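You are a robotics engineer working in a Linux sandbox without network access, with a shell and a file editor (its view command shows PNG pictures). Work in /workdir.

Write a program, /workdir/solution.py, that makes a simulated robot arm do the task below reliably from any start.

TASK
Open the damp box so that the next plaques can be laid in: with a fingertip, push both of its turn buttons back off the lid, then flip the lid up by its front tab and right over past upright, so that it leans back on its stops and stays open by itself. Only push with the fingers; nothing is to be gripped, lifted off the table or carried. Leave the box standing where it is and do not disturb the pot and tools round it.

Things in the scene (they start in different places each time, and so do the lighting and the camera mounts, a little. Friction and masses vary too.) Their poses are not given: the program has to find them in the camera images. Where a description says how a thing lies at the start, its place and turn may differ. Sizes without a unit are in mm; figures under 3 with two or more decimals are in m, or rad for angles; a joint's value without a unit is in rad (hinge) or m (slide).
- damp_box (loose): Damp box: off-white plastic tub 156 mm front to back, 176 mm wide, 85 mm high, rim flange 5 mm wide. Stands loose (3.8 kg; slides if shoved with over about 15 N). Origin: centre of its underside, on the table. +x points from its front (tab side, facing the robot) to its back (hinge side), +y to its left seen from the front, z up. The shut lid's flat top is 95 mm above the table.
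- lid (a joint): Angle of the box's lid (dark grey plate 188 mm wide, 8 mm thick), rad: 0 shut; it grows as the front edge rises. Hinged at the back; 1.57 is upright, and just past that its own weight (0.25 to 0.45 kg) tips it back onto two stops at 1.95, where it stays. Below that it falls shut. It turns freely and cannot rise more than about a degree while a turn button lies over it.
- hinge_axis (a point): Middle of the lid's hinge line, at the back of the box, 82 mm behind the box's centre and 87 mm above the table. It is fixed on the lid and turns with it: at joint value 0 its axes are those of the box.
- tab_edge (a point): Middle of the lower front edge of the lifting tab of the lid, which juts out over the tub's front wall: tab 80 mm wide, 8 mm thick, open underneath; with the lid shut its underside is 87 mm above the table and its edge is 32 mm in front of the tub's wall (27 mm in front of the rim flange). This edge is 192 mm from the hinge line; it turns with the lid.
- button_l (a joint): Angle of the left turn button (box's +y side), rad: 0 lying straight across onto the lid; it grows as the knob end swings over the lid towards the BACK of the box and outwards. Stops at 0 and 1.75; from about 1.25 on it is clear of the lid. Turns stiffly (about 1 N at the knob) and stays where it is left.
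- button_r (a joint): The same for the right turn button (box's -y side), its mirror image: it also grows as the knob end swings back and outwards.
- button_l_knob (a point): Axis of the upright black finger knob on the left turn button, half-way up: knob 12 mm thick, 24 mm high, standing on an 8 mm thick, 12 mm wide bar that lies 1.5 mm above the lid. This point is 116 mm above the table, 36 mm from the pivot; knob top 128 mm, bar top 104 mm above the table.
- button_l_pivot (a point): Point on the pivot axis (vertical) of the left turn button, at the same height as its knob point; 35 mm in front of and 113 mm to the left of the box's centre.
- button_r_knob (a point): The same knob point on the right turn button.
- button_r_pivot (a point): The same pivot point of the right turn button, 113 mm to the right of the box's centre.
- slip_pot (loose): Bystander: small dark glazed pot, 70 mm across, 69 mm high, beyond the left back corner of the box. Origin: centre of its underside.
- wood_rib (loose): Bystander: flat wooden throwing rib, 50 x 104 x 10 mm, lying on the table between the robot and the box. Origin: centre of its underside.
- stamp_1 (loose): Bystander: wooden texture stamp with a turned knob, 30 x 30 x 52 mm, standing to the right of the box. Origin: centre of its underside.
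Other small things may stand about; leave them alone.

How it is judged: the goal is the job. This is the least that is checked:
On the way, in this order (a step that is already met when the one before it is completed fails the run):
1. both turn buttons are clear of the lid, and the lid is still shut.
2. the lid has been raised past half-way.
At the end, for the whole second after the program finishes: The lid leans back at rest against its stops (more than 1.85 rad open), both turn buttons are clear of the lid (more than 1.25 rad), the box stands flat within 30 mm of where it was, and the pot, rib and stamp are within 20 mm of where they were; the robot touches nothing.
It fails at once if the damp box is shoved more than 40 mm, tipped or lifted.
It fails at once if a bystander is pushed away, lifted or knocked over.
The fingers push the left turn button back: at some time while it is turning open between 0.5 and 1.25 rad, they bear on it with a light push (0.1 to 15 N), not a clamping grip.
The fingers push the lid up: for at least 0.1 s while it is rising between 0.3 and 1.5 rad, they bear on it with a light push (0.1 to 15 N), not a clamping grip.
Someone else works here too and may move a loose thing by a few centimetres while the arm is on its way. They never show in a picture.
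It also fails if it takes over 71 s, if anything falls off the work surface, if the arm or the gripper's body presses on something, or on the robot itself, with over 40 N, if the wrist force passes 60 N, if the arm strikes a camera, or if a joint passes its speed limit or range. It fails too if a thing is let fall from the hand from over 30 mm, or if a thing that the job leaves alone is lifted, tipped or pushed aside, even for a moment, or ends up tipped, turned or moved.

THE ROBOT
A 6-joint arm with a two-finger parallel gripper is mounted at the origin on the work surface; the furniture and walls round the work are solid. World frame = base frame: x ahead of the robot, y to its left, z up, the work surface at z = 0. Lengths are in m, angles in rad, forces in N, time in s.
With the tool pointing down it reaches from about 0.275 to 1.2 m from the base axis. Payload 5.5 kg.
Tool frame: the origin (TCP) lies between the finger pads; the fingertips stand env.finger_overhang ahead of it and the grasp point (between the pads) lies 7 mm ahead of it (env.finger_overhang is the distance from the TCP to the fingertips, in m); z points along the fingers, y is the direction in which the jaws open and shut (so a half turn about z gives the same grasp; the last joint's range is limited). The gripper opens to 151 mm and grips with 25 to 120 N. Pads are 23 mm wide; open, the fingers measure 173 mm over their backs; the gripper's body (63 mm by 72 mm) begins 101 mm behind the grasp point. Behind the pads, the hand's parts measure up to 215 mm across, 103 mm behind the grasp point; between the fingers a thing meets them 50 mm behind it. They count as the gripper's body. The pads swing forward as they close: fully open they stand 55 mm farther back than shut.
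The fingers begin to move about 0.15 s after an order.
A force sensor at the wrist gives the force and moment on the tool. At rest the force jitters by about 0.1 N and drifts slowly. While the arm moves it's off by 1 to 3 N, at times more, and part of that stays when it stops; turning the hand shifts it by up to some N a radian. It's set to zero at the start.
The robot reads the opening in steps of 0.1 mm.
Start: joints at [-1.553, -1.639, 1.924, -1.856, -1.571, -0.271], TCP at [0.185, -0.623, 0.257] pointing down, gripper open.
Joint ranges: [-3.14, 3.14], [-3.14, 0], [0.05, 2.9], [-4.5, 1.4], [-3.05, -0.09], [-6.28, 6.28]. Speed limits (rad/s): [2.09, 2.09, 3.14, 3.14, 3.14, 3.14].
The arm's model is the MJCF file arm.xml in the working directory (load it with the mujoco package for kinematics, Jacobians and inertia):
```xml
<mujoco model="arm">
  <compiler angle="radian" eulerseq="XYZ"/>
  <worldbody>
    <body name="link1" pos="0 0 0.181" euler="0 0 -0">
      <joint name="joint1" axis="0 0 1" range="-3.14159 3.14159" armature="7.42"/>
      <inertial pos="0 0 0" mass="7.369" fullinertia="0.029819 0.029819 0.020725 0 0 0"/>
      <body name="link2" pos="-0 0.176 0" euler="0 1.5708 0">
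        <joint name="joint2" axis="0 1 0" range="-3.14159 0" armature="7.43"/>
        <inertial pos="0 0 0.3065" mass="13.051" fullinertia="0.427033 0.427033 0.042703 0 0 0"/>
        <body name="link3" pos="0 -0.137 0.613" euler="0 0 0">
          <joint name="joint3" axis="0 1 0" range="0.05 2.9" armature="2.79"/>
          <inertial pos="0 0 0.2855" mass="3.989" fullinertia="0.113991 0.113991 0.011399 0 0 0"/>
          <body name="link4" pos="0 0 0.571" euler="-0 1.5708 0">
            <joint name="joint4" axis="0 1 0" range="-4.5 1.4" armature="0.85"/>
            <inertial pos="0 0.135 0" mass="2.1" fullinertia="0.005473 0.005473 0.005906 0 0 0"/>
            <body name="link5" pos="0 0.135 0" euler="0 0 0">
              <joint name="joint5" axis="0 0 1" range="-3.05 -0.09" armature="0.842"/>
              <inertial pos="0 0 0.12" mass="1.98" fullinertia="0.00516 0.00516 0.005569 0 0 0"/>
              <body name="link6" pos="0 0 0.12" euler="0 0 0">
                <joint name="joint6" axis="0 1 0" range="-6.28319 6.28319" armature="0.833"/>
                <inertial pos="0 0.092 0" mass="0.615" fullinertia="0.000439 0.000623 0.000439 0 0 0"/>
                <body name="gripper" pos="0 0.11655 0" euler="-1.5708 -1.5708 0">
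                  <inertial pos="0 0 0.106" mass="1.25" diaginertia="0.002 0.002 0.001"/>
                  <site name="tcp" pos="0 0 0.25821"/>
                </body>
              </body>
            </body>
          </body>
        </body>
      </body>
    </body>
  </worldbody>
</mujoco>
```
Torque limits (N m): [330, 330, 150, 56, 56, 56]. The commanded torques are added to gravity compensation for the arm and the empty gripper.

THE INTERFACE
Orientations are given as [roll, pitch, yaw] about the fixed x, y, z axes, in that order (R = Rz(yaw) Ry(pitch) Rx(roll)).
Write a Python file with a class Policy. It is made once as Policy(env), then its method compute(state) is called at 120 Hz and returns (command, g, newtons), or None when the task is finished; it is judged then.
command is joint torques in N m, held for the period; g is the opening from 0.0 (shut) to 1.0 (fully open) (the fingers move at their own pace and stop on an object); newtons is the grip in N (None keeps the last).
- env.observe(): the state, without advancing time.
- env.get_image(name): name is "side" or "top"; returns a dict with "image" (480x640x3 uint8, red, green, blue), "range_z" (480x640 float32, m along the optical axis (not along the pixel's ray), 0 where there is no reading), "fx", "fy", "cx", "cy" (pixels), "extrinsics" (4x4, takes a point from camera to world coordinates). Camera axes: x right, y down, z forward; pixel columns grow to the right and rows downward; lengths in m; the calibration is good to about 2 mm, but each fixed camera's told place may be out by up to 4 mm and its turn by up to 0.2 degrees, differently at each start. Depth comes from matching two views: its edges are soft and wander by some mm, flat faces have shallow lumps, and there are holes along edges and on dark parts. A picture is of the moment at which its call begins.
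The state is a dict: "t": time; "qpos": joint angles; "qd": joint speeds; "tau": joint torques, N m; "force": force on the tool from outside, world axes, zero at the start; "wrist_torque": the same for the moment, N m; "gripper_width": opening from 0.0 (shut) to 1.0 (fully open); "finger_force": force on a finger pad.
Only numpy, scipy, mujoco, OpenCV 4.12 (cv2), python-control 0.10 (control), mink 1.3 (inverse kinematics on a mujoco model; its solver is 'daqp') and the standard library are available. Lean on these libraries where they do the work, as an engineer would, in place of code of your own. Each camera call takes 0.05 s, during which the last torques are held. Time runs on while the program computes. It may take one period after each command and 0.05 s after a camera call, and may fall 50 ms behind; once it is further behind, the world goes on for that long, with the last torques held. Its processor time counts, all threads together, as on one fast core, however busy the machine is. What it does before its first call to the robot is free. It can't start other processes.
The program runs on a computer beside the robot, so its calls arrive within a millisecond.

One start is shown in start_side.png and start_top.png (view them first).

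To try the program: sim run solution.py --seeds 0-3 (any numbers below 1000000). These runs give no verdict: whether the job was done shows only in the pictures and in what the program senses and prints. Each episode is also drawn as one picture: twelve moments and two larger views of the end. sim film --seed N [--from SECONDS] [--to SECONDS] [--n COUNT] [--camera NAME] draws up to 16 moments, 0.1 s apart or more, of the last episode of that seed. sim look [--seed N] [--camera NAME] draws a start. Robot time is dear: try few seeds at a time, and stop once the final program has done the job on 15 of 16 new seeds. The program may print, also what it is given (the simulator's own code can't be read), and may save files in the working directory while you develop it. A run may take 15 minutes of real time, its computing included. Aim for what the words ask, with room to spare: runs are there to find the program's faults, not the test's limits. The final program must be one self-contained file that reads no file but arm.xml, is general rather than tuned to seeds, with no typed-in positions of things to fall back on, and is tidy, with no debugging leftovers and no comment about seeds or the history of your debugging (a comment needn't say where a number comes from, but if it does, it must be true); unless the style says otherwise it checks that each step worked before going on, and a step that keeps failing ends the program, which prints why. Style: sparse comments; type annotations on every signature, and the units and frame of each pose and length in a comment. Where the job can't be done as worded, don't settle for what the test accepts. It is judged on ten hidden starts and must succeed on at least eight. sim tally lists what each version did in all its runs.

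View /workdir/start_side.png

View /workdir/start_top.png

```bash
cd /workdir; ls -la; cat arm.xml; sim --help; nproc; python -V
```

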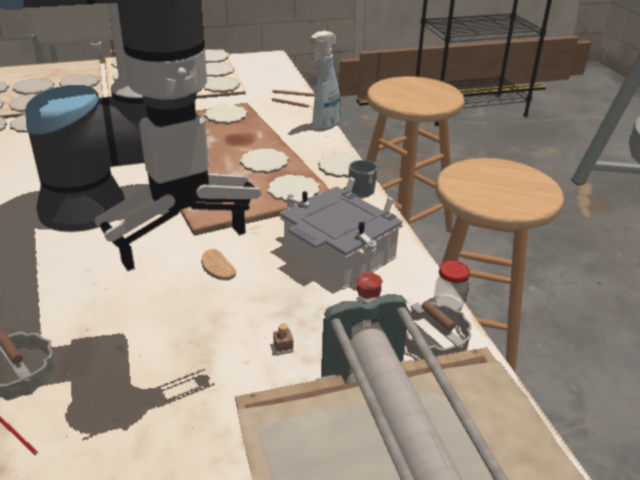

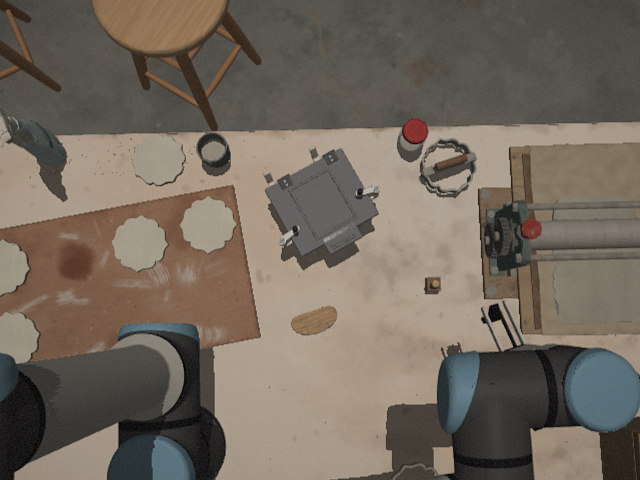

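```text
total 812
drwxr-xr-x  3 agent agent   4096 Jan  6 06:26 .
drwxr-xr-x 23 root  root    4096 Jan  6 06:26 ..
-rw-r--r--  1 agent agent   1917 Jan  1  1970 arm.xml
drwxr-xr-x  2 agent agent   4096 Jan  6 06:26 pics
-rw-r--r--  1 agent agent 326342 Jan  1  1970 start_side.png
-rw-r--r--  1 agent agent 486524 Jan  1  1970 start_top.png
<mujoco model="arm">
  <compiler angle="radian" eulerseq="XYZ"/>
  <worldbody>
    <body name="link1" pos="0 0 0.181" euler="0 0 -0">
      <joint name="joint1" axis="0 0 1" range="-3.14159 3.14159" armature="7.42"/>
      <inertial pos="0 0 0" mass="7.369" fullinertia="0.029819 0.029819 0.020725 0 0 0"/>
      <body name="link2" pos="-0 0.176 0" euler="0 1.5708 0">
        <joint name="joint2" axis="0 1 0" range="-3.14159 0" armature="7.43"/>
        <inertial pos="0 0 0.3065" mass="13.051" fullinertia="0.427033 0.427033 0.042703 0 0 0"/>
        <body name="link3" pos="0 -0.137 0.613" euler="0 0 0">
          <joint name="joint3" axis="0 1 0" range="0.05 2.9" armature="2.79"/>
          <inertial pos="0 0 0.2855" mass="3.989" fullinertia="0.113991 0.113991 0.011399 0 0 0"/>
          <body name="link4" pos="0 0 0.571" euler="-0 1.5708 0">
            <joint name="joint4" axis="0 1 0" range="-4.5 1.4" armature="0.85"/>
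            <inertial pos="0 0.135 0" mass="2.1" fullinertia="0.005473 0.005473 0.005906 0 0 0"/>
            <body name="link5" pos="0 0.135 0" euler="0 0 0">
              <joint name="joint5" axis="0 0 1" range="-3.05 -0.09" armature="0.842"/>
              <inertial pos="0 0 0.12" mass="1.98" fullinertia="0.00516 0.00516 0.005569 0 0 0"/>
              <body name="link6" pos="0 0 0.12" euler="0 0 0">
                <joint name="joint6" axis="0 1 0" range="-6.28319 6.28319" armature="0.833"/>
                <inertial pos="0 0.092 0" mass="0.615" fullinertia="0.000439 0.000623 0.000439 0 0 0"/>
                <body name="gripper" pos="0 0.11655 0" euler="-1.5708 -1.5708 0">
                  <inertial pos="0 0 0.106" mass="1.25" diaginertia="0.002 0.002 0.001"/>
                  <site name="tcp" pos="0 0 0.25821"/>
                </body>
              </body>
            </body>
          </body>
        </body>
      </body>
    </body>
  </worldbody>
</mujoco>usage: sim [-h] {run,look,film,tally} ...

positional arguments:
  {run,look,film,tally}

options:
  -h, --help            show this help message and exit
4
Python 3.13.15
```

```bash
cd /workdir; sim run --help; sim look --help; sim film --help; mkdir -p data; cat > probe.py <<'E'
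import numpy as np, pickle, time, os
class Policy:
    def __init__(s, env):
        s.env=env
        print([a for a in dir(env) if not a.startswith('_')], env.finger_overhang)
    def compute(s, st):
        d={n:[s.env.get_image(n) for _ in range(2)] for n in ('top','side')}
        d['state']=st
        n=len(os.listdir('/workdir/data'))
        pickle.dump(d,open(f'/workdir/data/s{n}_{os.getpid()}.pkl','wb'))
        print(st, d['top'][0]['extrinsics'], d['side'][0]['extrinsics'], d['top'][0]['fx'], d['side'][0]['fx'])
        return None
E
sim run probe.py --seeds 0-5; ls data pics
```

```text
usage: sim run [-h] [--seeds SEEDS] [--film] program

positional arguments:
  program

options:
  -h, --help     show this help message and exit
  --seeds SEEDS
  --film
usage: sim look [-h] [--seed SEED] [--camera CAMERA]

options:
  -h, --help       show this help message and exit
  --seed SEED
  --camera CAMERA
usage: sim film [-h] [--seed SEED] [--from START] [--to STOP] [--n N]
                [--camera CAMERA]

options:
  -h, --help       show this help message and exit
  --seed SEED
  --from START
  --to STOP
  --n N
  --camera CAMERA
seed 0: ran (1.5 s)
  peaks (forces smoothed over 0.04 s; joint_speed as a share of its limit): {'wrist_N': 0.49, 'joint_speed': 0.0}
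  printed:
    ['Unreachable', 'finger_overhang', 'get_image', 'observe'] 0.025
    {'t': 0.0, 'qpos': array([-1.55300725, -1.63833561,  1.92516898, -1.85598854, -1.57079979,
           -0.27101872]), 'qd': array([ 1.51369841e-03, -8.74314323e-04, -3.05482905e-03, -1.26525666e-03,
           -2.51731581e-03, -9.88439400e-05]), 'tau': array([ 2.54341481e-02, -4.04154600e+01, -4.71680451e+01, -4.55497456e+00,
           -6.45163047e-03,  1.29776946e-02]), 'force': array([0., 0., 0.]), 'wrist_torque': array([-4.87306251e-05, -6.85655464e-04,  4.14760121e-04]), 'finger_force': 0.0, 'gripper_width': 0.999767904509284} [[ 0.00406846 -0.99195801  0.12650197  0.30906681]
     [-0.9999895  -0.00430282 -0.00157946 -0.30489489]
     [ 0.00211108 -0.12649421 -0.9919651   1.39824845]
     [ 0.          0.          0.          1.        ]] [[ 0.95166874 -0.18552159  0.24476183  0.13828235]
     [-0.30657235 -0.52597744  0.79332283 -1.37153977]
     [-0.01843931 -0.83001775 -0.55743208  0.82591024]
     [ 0.          0.          0.          1.        ]] 622.9538359357489 671.7332273764525
seed 1: ran (1.5 s)
  peaks (forces smoothed over 0.04 s; joint_speed as a share of its limit): {'wrist_N': 0.49, 'joint_speed': 0.0}
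  printed:
    ['Unreachable', 'finger_overhang', 'get_image', 'observe'] 0.025
    {'t': 0.0, 'qpos': array([-1.55299846, -1.63832756,  1.92515673, -1.85599728, -1.57079731,
           -0.27099548]), 'qd': array([-0.00056653,  0.0005921 , -0.00261115, -0.00013848,  0.00327131,
            0.00252593]), 'tau': array([ 3.24577128e-02, -4.04579315e+01, -4.71520149e+01, -4.55016462e+00,
            2.93388918e-02,  3.01835071e-02]), 'force': array([0., 0., 0.]), 'wrist_torque': array([0.00794714, 0.00529779, 0.00299457]), 'finger_force': 0.0, 'gripper_width': 0.999767904509284} [[-0.01929673 -0.99461083  0.10186722  0.31131659]
     [-0.99979603  0.01858843 -0.00789793 -0.31634046]
     [ 0.00596181 -0.10199885 -0.99476665  1.39535269]
     [ 0.          0.          0.          1.        ]] [[ 0.95719915 -0.1755206   0.23013539  0.15580886]
     [-0.28930778 -0.55711981  0.77840769 -1.36634027]
     [-0.0084136  -0.81167114 -0.58405408  0.84887246]
     [ 0.          0.          0.          1.        ]] 622.9538359357489 671.7332273764525
seed 2: ran (1.5 s)
  peaks (forces smoothed over 0.04 s; joint_speed as a share of its limit): {'wrist_N': 0.49, 'joint_speed': 0.0}
  printed:
    ['Unreachable', 'finger_overhang', 'get_image', 'observe'] 0.025
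    {'t': 0.0, 'qpos': array([-1.55298663, -1.63832726,  1.92516238, -1.85598936, -1.57080687,
           -0.27098842]), 'qd': array([-0.00094166, -0.00128606,  0.00187059,  0.00107208,  0.00181371,
           -0.00231078]), 'tau': array([ 2.55505008e-02, -4.04864812e+01, -4.71693108e+01, -4.55562024e+00,
           -3.51274845e-03, -2.33082697e-02]), 'force': array([0., 0., 0.]), 'wrist_torque': array([-0.000122  ,  0.00115455,  0.00087064]), 'finger_force': 0.0, 'gripper_width': 0.999767904509284} [[-0.02894356 -0.9921202   0.12190072  0.29583523]
     [-0.99956361  0.02944738  0.00233315 -0.32290856]
     [-0.00590442 -0.12177999 -0.99253956  1.42198716]
     [ 0.          0.          0.          1.        ]] [[ 0.95587114 -0.17420389  0.23656579  0.16033463]
     [-0.29338611 -0.5240098   0.79958634 -1.37262501]
     [-0.01532826 -0.83370662 -0.55199485  0.84360579]
     [ 0.          0.          0.          1.        ]] 622.9538359357489 671.7332273764525
seed 3: ran (1.5 s)
  peaks (forces smoothed over 0.04 s; joint_speed as a share of its limit): {'wrist_N': 0.49, 'joint_speed': 0.0}
  printed:
    ['Unreachable', 'finger_overhang', 'get_image', 'observe'] 0.025
    {'t': 0.0, 'qpos': array([-1.55299515, -1.63832884,  1.9251536 , -1.85599035, -1.57078548,
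           -0.27100011]), 'qd': array([-0.00143706,  0.00156483,  0.00028685,  0.00167089, -0.00060331,
           -0.00160435]), 'tau': array([-1.55760060e-03, -4.05344477e+01, -4.71766075e+01, -4.51928352e+00,
            1.17710404e-02, -4.62242842e-03]), 'force': array([0., 0., 0.]), 'wrist_torque': array([-0.00625634,  0.00097991,  0.00476937]), 'finger_force': 0.0, 'gripper_width': 0.999767904509284} [[-0.01252579 -0.993921    0.10938076  0.31131826]
     [-0.9999084   0.01301138  0.00372686 -0.32345919]
     [-0.0051274  -0.10932406 -0.99399294  1.41732598]
     [ 0.          0.          0.          1.        ]] [[ 0.95859873 -0.14074954  0.24754403  0.137941  ]
     [-0.28372616 -0.54611142  0.78820161 -1.37597479]
     [ 0.02424761 -0.82580378 -0.56343604  0.83995302]
     [ 0.          0.          0.          1.        ]] 622.9538359357489 671.7332273764525
seed 4: ran (1.5 s)
  peaks (forces smoothed over 0.04 s; joint_speed as a share of its limit): {'wrist_N': 0.49, 'joint_speed': 0.0}
  printed:
    ['Unreachable', 'finger_overhang', 'get_image', 'observe'] 0.025
    {'t': 0.0, 'qpos': array([-1.55299639, -1.63832719,  1.9251599 , -1.85598331, -1.57079548,
           -0.2710007 ]), 'qd': array([-0.00031934,  0.00077415, -0.00089799, -0.00135604, -0.00139746,
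            0.00061672]), 'tau': array([ 1.99020634e-02, -4.05116112e+01, -4.71767526e+01, -4.54277618e+00,
           -3.24781959e-02, -1.77014495e-02]), 'force': array([0., 0., 0.]), 'wrist_torque': array([ 0.00110983, -0.00207574,  0.00971346]), 'finger_force': 0.0, 'gripper_width': 0.999767904509284} [[-0.03144686 -0.99122743  0.12837161  0.31309652]
     [-0.99949303  0.03054648 -0.00897717 -0.31784336]
     [ 0.00497711 -0.12858884 -0.9916855   1.39282456]
     [ 0.          0.          0.          1.        ]] [[ 0.95601528 -0.15124623  0.25131525  0.1449184 ]
     [-0.29271416 -0.54684548  0.78439686 -1.36438126]
     [ 0.01879354 -0.82345892 -0.56706455  0.84937873]
     [ 0.          0.          0.          1.        ]] 622.9538359357489 671.7332273764525
seed 5: ran (1.5 s)
  peaks (forces smoothed over 0.04 s; joint_speed as a share of its limit): {'wrist_N': 0.49, 'joint_speed': 0.0}
  printed:
    ['Unreachable', 'finger_overhang', 'get_image', 'observe'] 0.025
    {'t': 0.0, 'qpos': array([-1.55299449, -1.63833651,  1.92515761, -1.85600376, -1.57079381,
           -0.27101175]), 'qd': array([ 0.00082684,  0.00323659, -0.00150893, -0.00269818,  0.00091808,
           -0.00014614]), 'tau': array([ 2.31057533e-02, -4.05709726e+01, -4.72091934e+01, -4.52784804e+00,
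           -4.11711047e-02,  1.51011380e-02]), 'force': array([0., 0., 0.]), 'wrist_torque': array([-0.00934815, -0.00328785, -0.00079753]), 'finger_force': 0.0, 'gripper_width': 0.999767904509284} [[-0.01841889 -0.99085194  0.13369061  0.28688732]
     [-0.99982931  0.01806019 -0.00389538 -0.31729646]
     [ 0.00144527 -0.13373954 -0.99101546  1.42224513]
     [ 0.          0.          0.          1.        ]] [[ 0.9621508  -0.16493841  0.21693584  0.16786501]
     [-0.2719747  -0.53094964  0.80257227 -1.37633821]
     [-0.01719298 -0.83119661 -0.55571269  0.83364292]
     [ 0.          0.          0.          1.        ]] 622.9538359357489 671.7332273764525
6 run
data:
s0_913.pkl
s1_912.pkl
s2_916.pkl
s3_914.pkl
s4_947.pkl
s5_950.pkl

pics:
```

```bash
cd /workdir; cat > v.py <<'E'
import pickle,glob,numpy as np,cv2
fs=sorted(glob.glob('data/s*.pkl'))
D=[pickle.load(open(f,'rb')) for f in fs]
im=[d['top'][0]['image'][:,:,::-1] for d in D]
cv2.imwrite('a.png',np.vstack([np.hstack(im[:3]),np.hstack(im[3:6])]))
def cloud(c):
    v,u=np.mgrid[:480,:640]; z=c['range_z']
    P=np.stack([(u-c['cx'])/c['fx']*z,(v-c['cy'])/c['fy']*z,z],-1)
    return P@c['extrinsics'][:3,:3].T+c['extrinsics'][:3,3]
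rows=[]
for d in D[:3]:
    r=[]
    for n,(x,y) in (('top',(320,200)),('side',(340,235))):
        c=d[n][0];P=cloud(c)
        h=cv2.applyColorMap(np.clip(P[...,2]/0.14*255,0,255).astype(np.uint8),cv2.COLORMAP_TURBO);h[c['range_z']==0]=0
        for I in (c['image'][:,:,::-1],h):
            r.append(cv2.resize(I[y-120:y+120,x-120:x+120],None,fx=2,fy=2,interpolation=cv2.INTER_NEAREST))
    rows.append(np.hstack(r))
cv2.imwrite('b.png',np.vstack(rows))
print(c['cx'],c['cy'])
E
python v.py
```

View /workdir/a.png

View /workdir/b.png

```text
319.35404592773057 228.2676534680833
```

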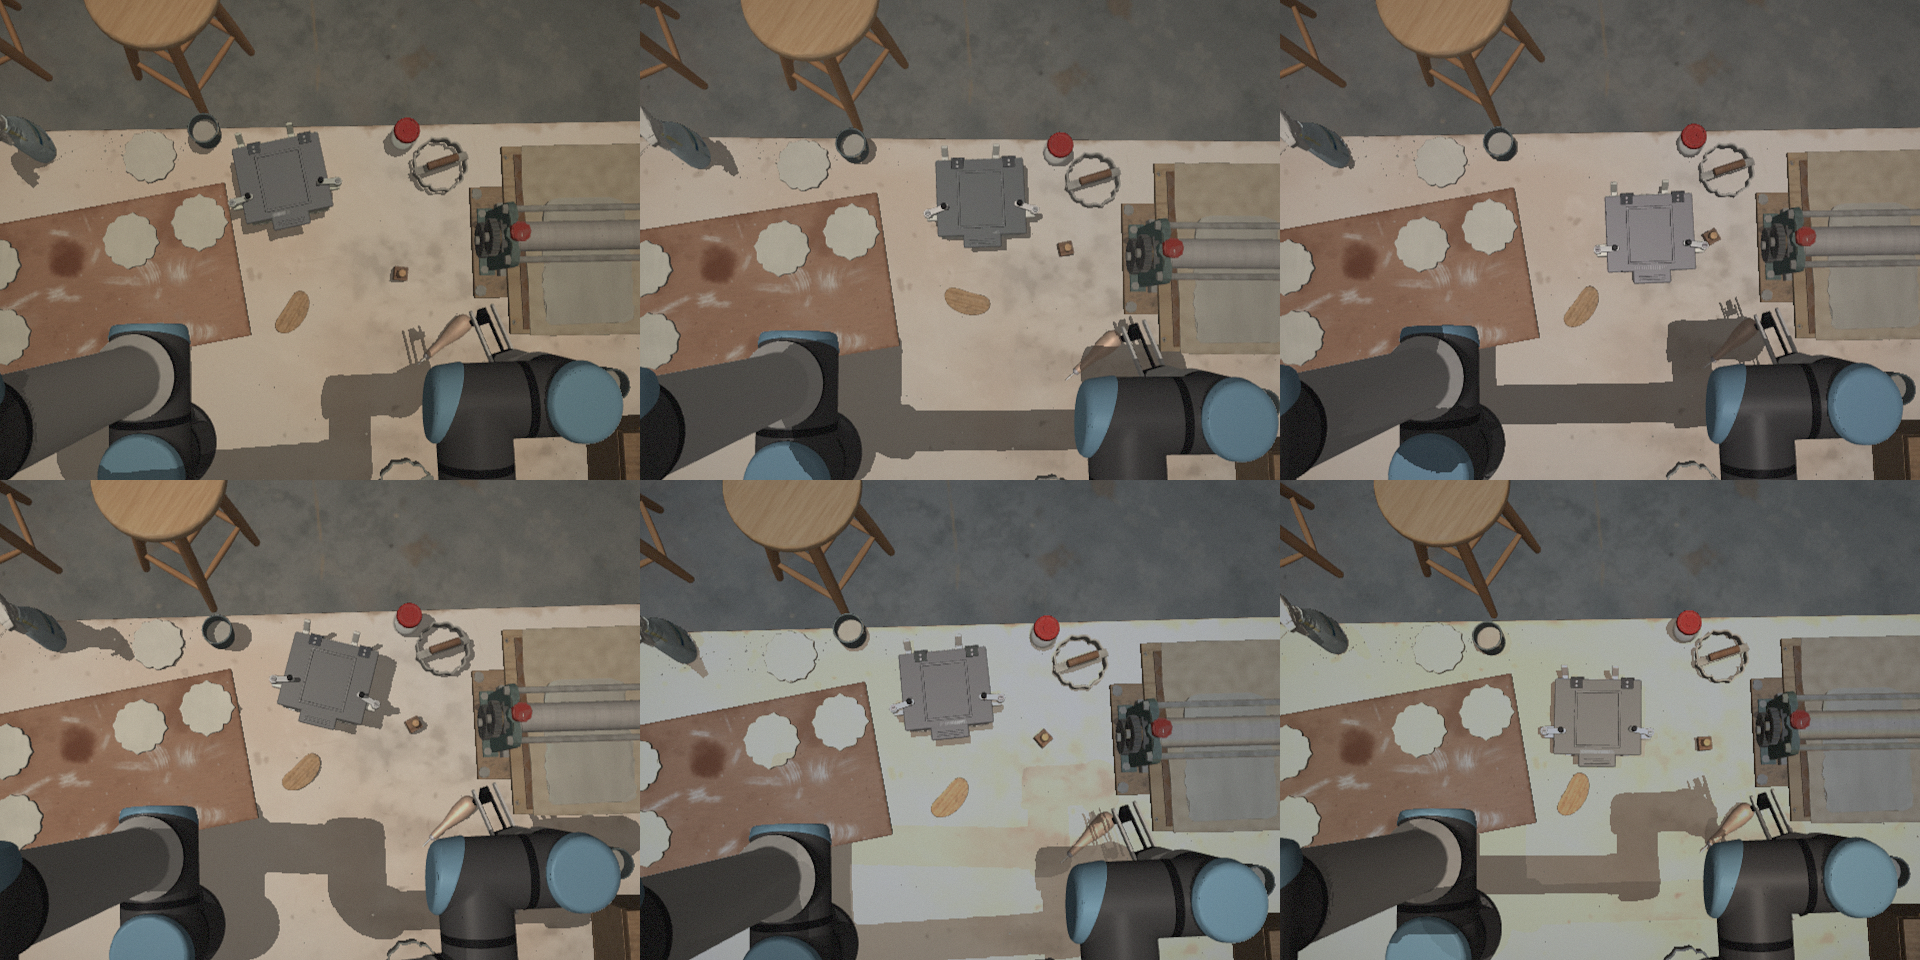

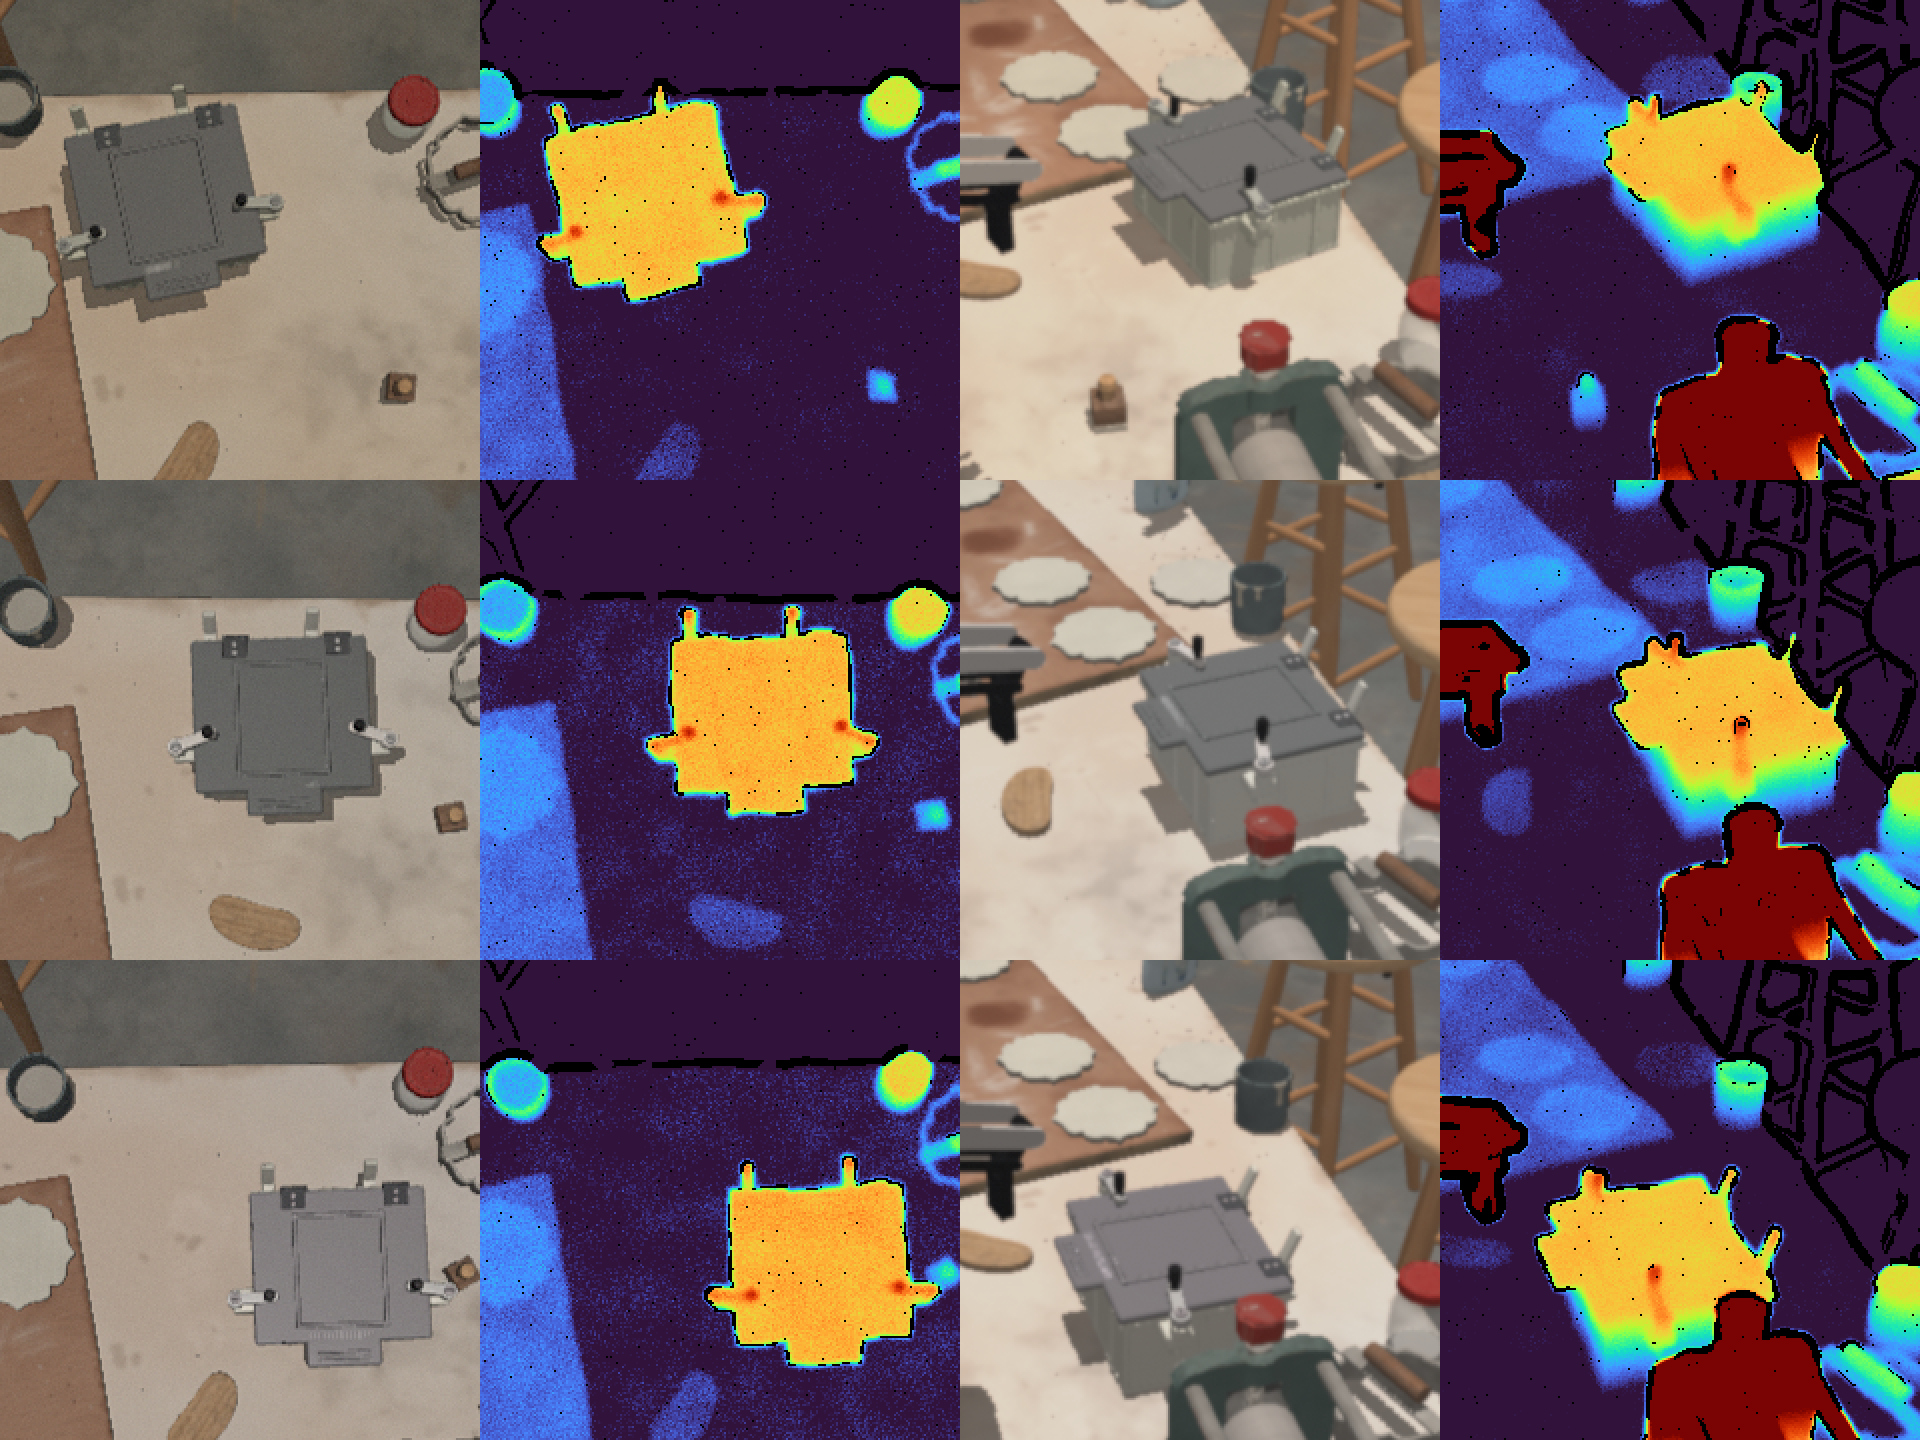

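```bash
cd /workdir; cat > v2.py <<'E'
import pickle,glob,numpy as np,cv2
fs=sorted(glob.glob('data/s*.pkl'))
D=[pickle.load(open(f,'rb')) for f in fs]
def cloud(c):
    v,u=np.mgrid[:480,:640]; z=c['range_z']
    P=np.stack([(u-c['cx'])/c['fx']*z,(v-c['cy'])/c['fy']*z,z],-1)
    return P@c['extrinsics'][:3,:3].T+c['extrinsics'][:3,3]
for d in D:
  for n in('top','side'):
    for c in d[n]:
      P=cloud(c)[c['range_z']>0]; Q=P[abs(P[:,2])<0.012]
      for t in (0.006,0.004,0.003,0.003):
        A=np.c_[Q[:,:2]-[.5,-.3],np.ones(len(Q))]
        if t==0.006: w=np.linalg.lstsq(A,Q[:,2],rcond=None)[0]
        k=abs(A@w-Q[:,2])<t; w=np.linalg.lstsq(A[k],Q[k,2],rcond=None)[0]
      L=P[(abs(P[:,2]-.095)<.012)&(abs(P[:,0]-.5)<.12)&(abs(P[:,1]+.33)<.12)]
      print(n,np.round(w*1e3,1),np.std((A@w-Q[:,2])[k]).round(4),np.median(L[:,2]).round(4))
d=D[2]
H=np.zeros((600,700))
for n in('top','side'):
    c=d[n][0];P=cloud(c)[c['range_z']>0]
    i=((0.8-P[:,0])/0.002).astype(int);j=((0.3-P[:,1])/0.002).astype(int);k=(i>=0)&(i<600)&(j>=0)&(j<700)&(P[:,2]<.45)
    np.maximum.at(H,(i[k],j[k]),P[k,2]+.02)
H=cv2.dilate(H,np.ones((2,2)))
I=cv2.applyColorMap(np.clip(H/.42*255,0,255).astype(np.uint8),cv2.COLORMAP_TURBO)
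I=cv2.resize(I,None,fx=2,fy=2)
for x in np.arange(-.3,.8,.1): cv2.putText(I,f'{x:.1f}',(0,int((.8-x)*1000)),0,.5,(255,255,255))
for y in np.arange(-1,.3,.1): cv2.putText(I,f'{y:.1f}',(int((.3-y)*1000),15),0,.5,(255,255,255))
cv2.imwrite('a.png',I)
for y in np.arange(-.55,-.9,-.025):
    j=int((.3-y)/.002); print(round(y,3),[round(H[int((.8-x)/.002)-12:int((.8-x)/.002)+12,j-6:j+6].max()-.02,2) for x in np.arange(.3,.65,.05)])
E
python v2.py | sed 's/np.float64//g'
```

View /workdir/a.png

```text
top [-0.5  2.6 -3.4] 0.0016 0.0922
top [ 0.   2.3 -3.3] 0.0016 0.0917
side [-0.3 -0.9 -1.7] 0.0015 0.0931
side [ 0.3 -1.2 -1.5] 0.0015 0.0934
top [-0.4  0.1 -0.1] 0.0016 0.095
top [ 0.2  0.5 -0.1] 0.0016 0.0947
side [-3.   1.7 -1.7] 0.0015 0.0928
side [-3.4  2.2 -1.8] 0.0015 0.0932
top [-1.2 -2.2  0. ] 0.0016 0.0959
top [-1.2 -2.3 -0.1] 0.0016 0.096
side [ 0.5 -2.4 -3.7] 0.0015 0.0913
side [ 0.4 -2.2 -3.9] 0.0015 0.0911
top [1.9 1.6 2.2] 0.0016 0.0968
top [1.7 2.  2.2] 0.0016 0.0964
side [3.4 3.7 0.2] 0.0015 0.0947
side [3.4 4.  0.4] 0.0015 0.0952
top [-2.1  0.3 -2.6] 0.0016 0.0923
top [-2.3  0.1 -2.5] 0.0016 0.0925
side [-1.3  1.5  0.5] 0.0015 0.0955
side [-0.8  1.2  0.7] 0.0015 0.0955
top [-1.  -0.1 -1.5] 0.0016 0.0931
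top [-0.7  0.  -1.5] 0.0016 0.0931
side [0.9 2.  4.2] 0.0015 0.0981
side [1.1 1.9 4.3] 0.0015 0.0987
-0.55 [(0.35), (0.01), (0.11), (0.11), (0.12), (0.04), (0.05)]
-0.575 [(0.35), (0.01), (0.09), (0.13), (0.01), (0.06), (0.07)]
-0.6 [(0.36), (0.01), (0.12), (0.15), (0.01), (0.06), (0.07)]
-0.625 [(0.36), (0.01), (0.14), (0.01), (0.18), (0.04), (0.07)]
-0.65 [(0.3), (0.04), (0.18), (0.21), (0.04), (0.06), (0.06)]
-0.675 [(0.19), (0.18), (0.23), (0.24), (0.19), (0.09), (0.04)]
-0.7 [(0.13), (0.2), (0.25), (0.25), (0.2), (0.1), (0.07)]
-0.725 [(0.1), (0.2), (0.25), (0.25), (0.2), (0.1), (0.1)]
-0.75 [(0.1), (0.19), (0.2), (0.2), (0.19), (0.11), (0.1)]
-0.775 [(0.11), (0.19), (0.2), (0.19), (0.19), (0.11), (0.11)]
-0.8 [(0.11), (0.19), (0.2), (0.19), (0.2), (0.11), (0.11)]
-0.825 [(0.11), (0.2), (0.2), (0.19), (0.19), (0.11), (0.11)]
-0.85 [(0.11), (0.2), (0.2), (0.2), (0.2), (0.11), (0.11)]
-0.875 [(0.11), (0.2), (0.19), (0.2), (0.2), (0.11), (0.11)]
```

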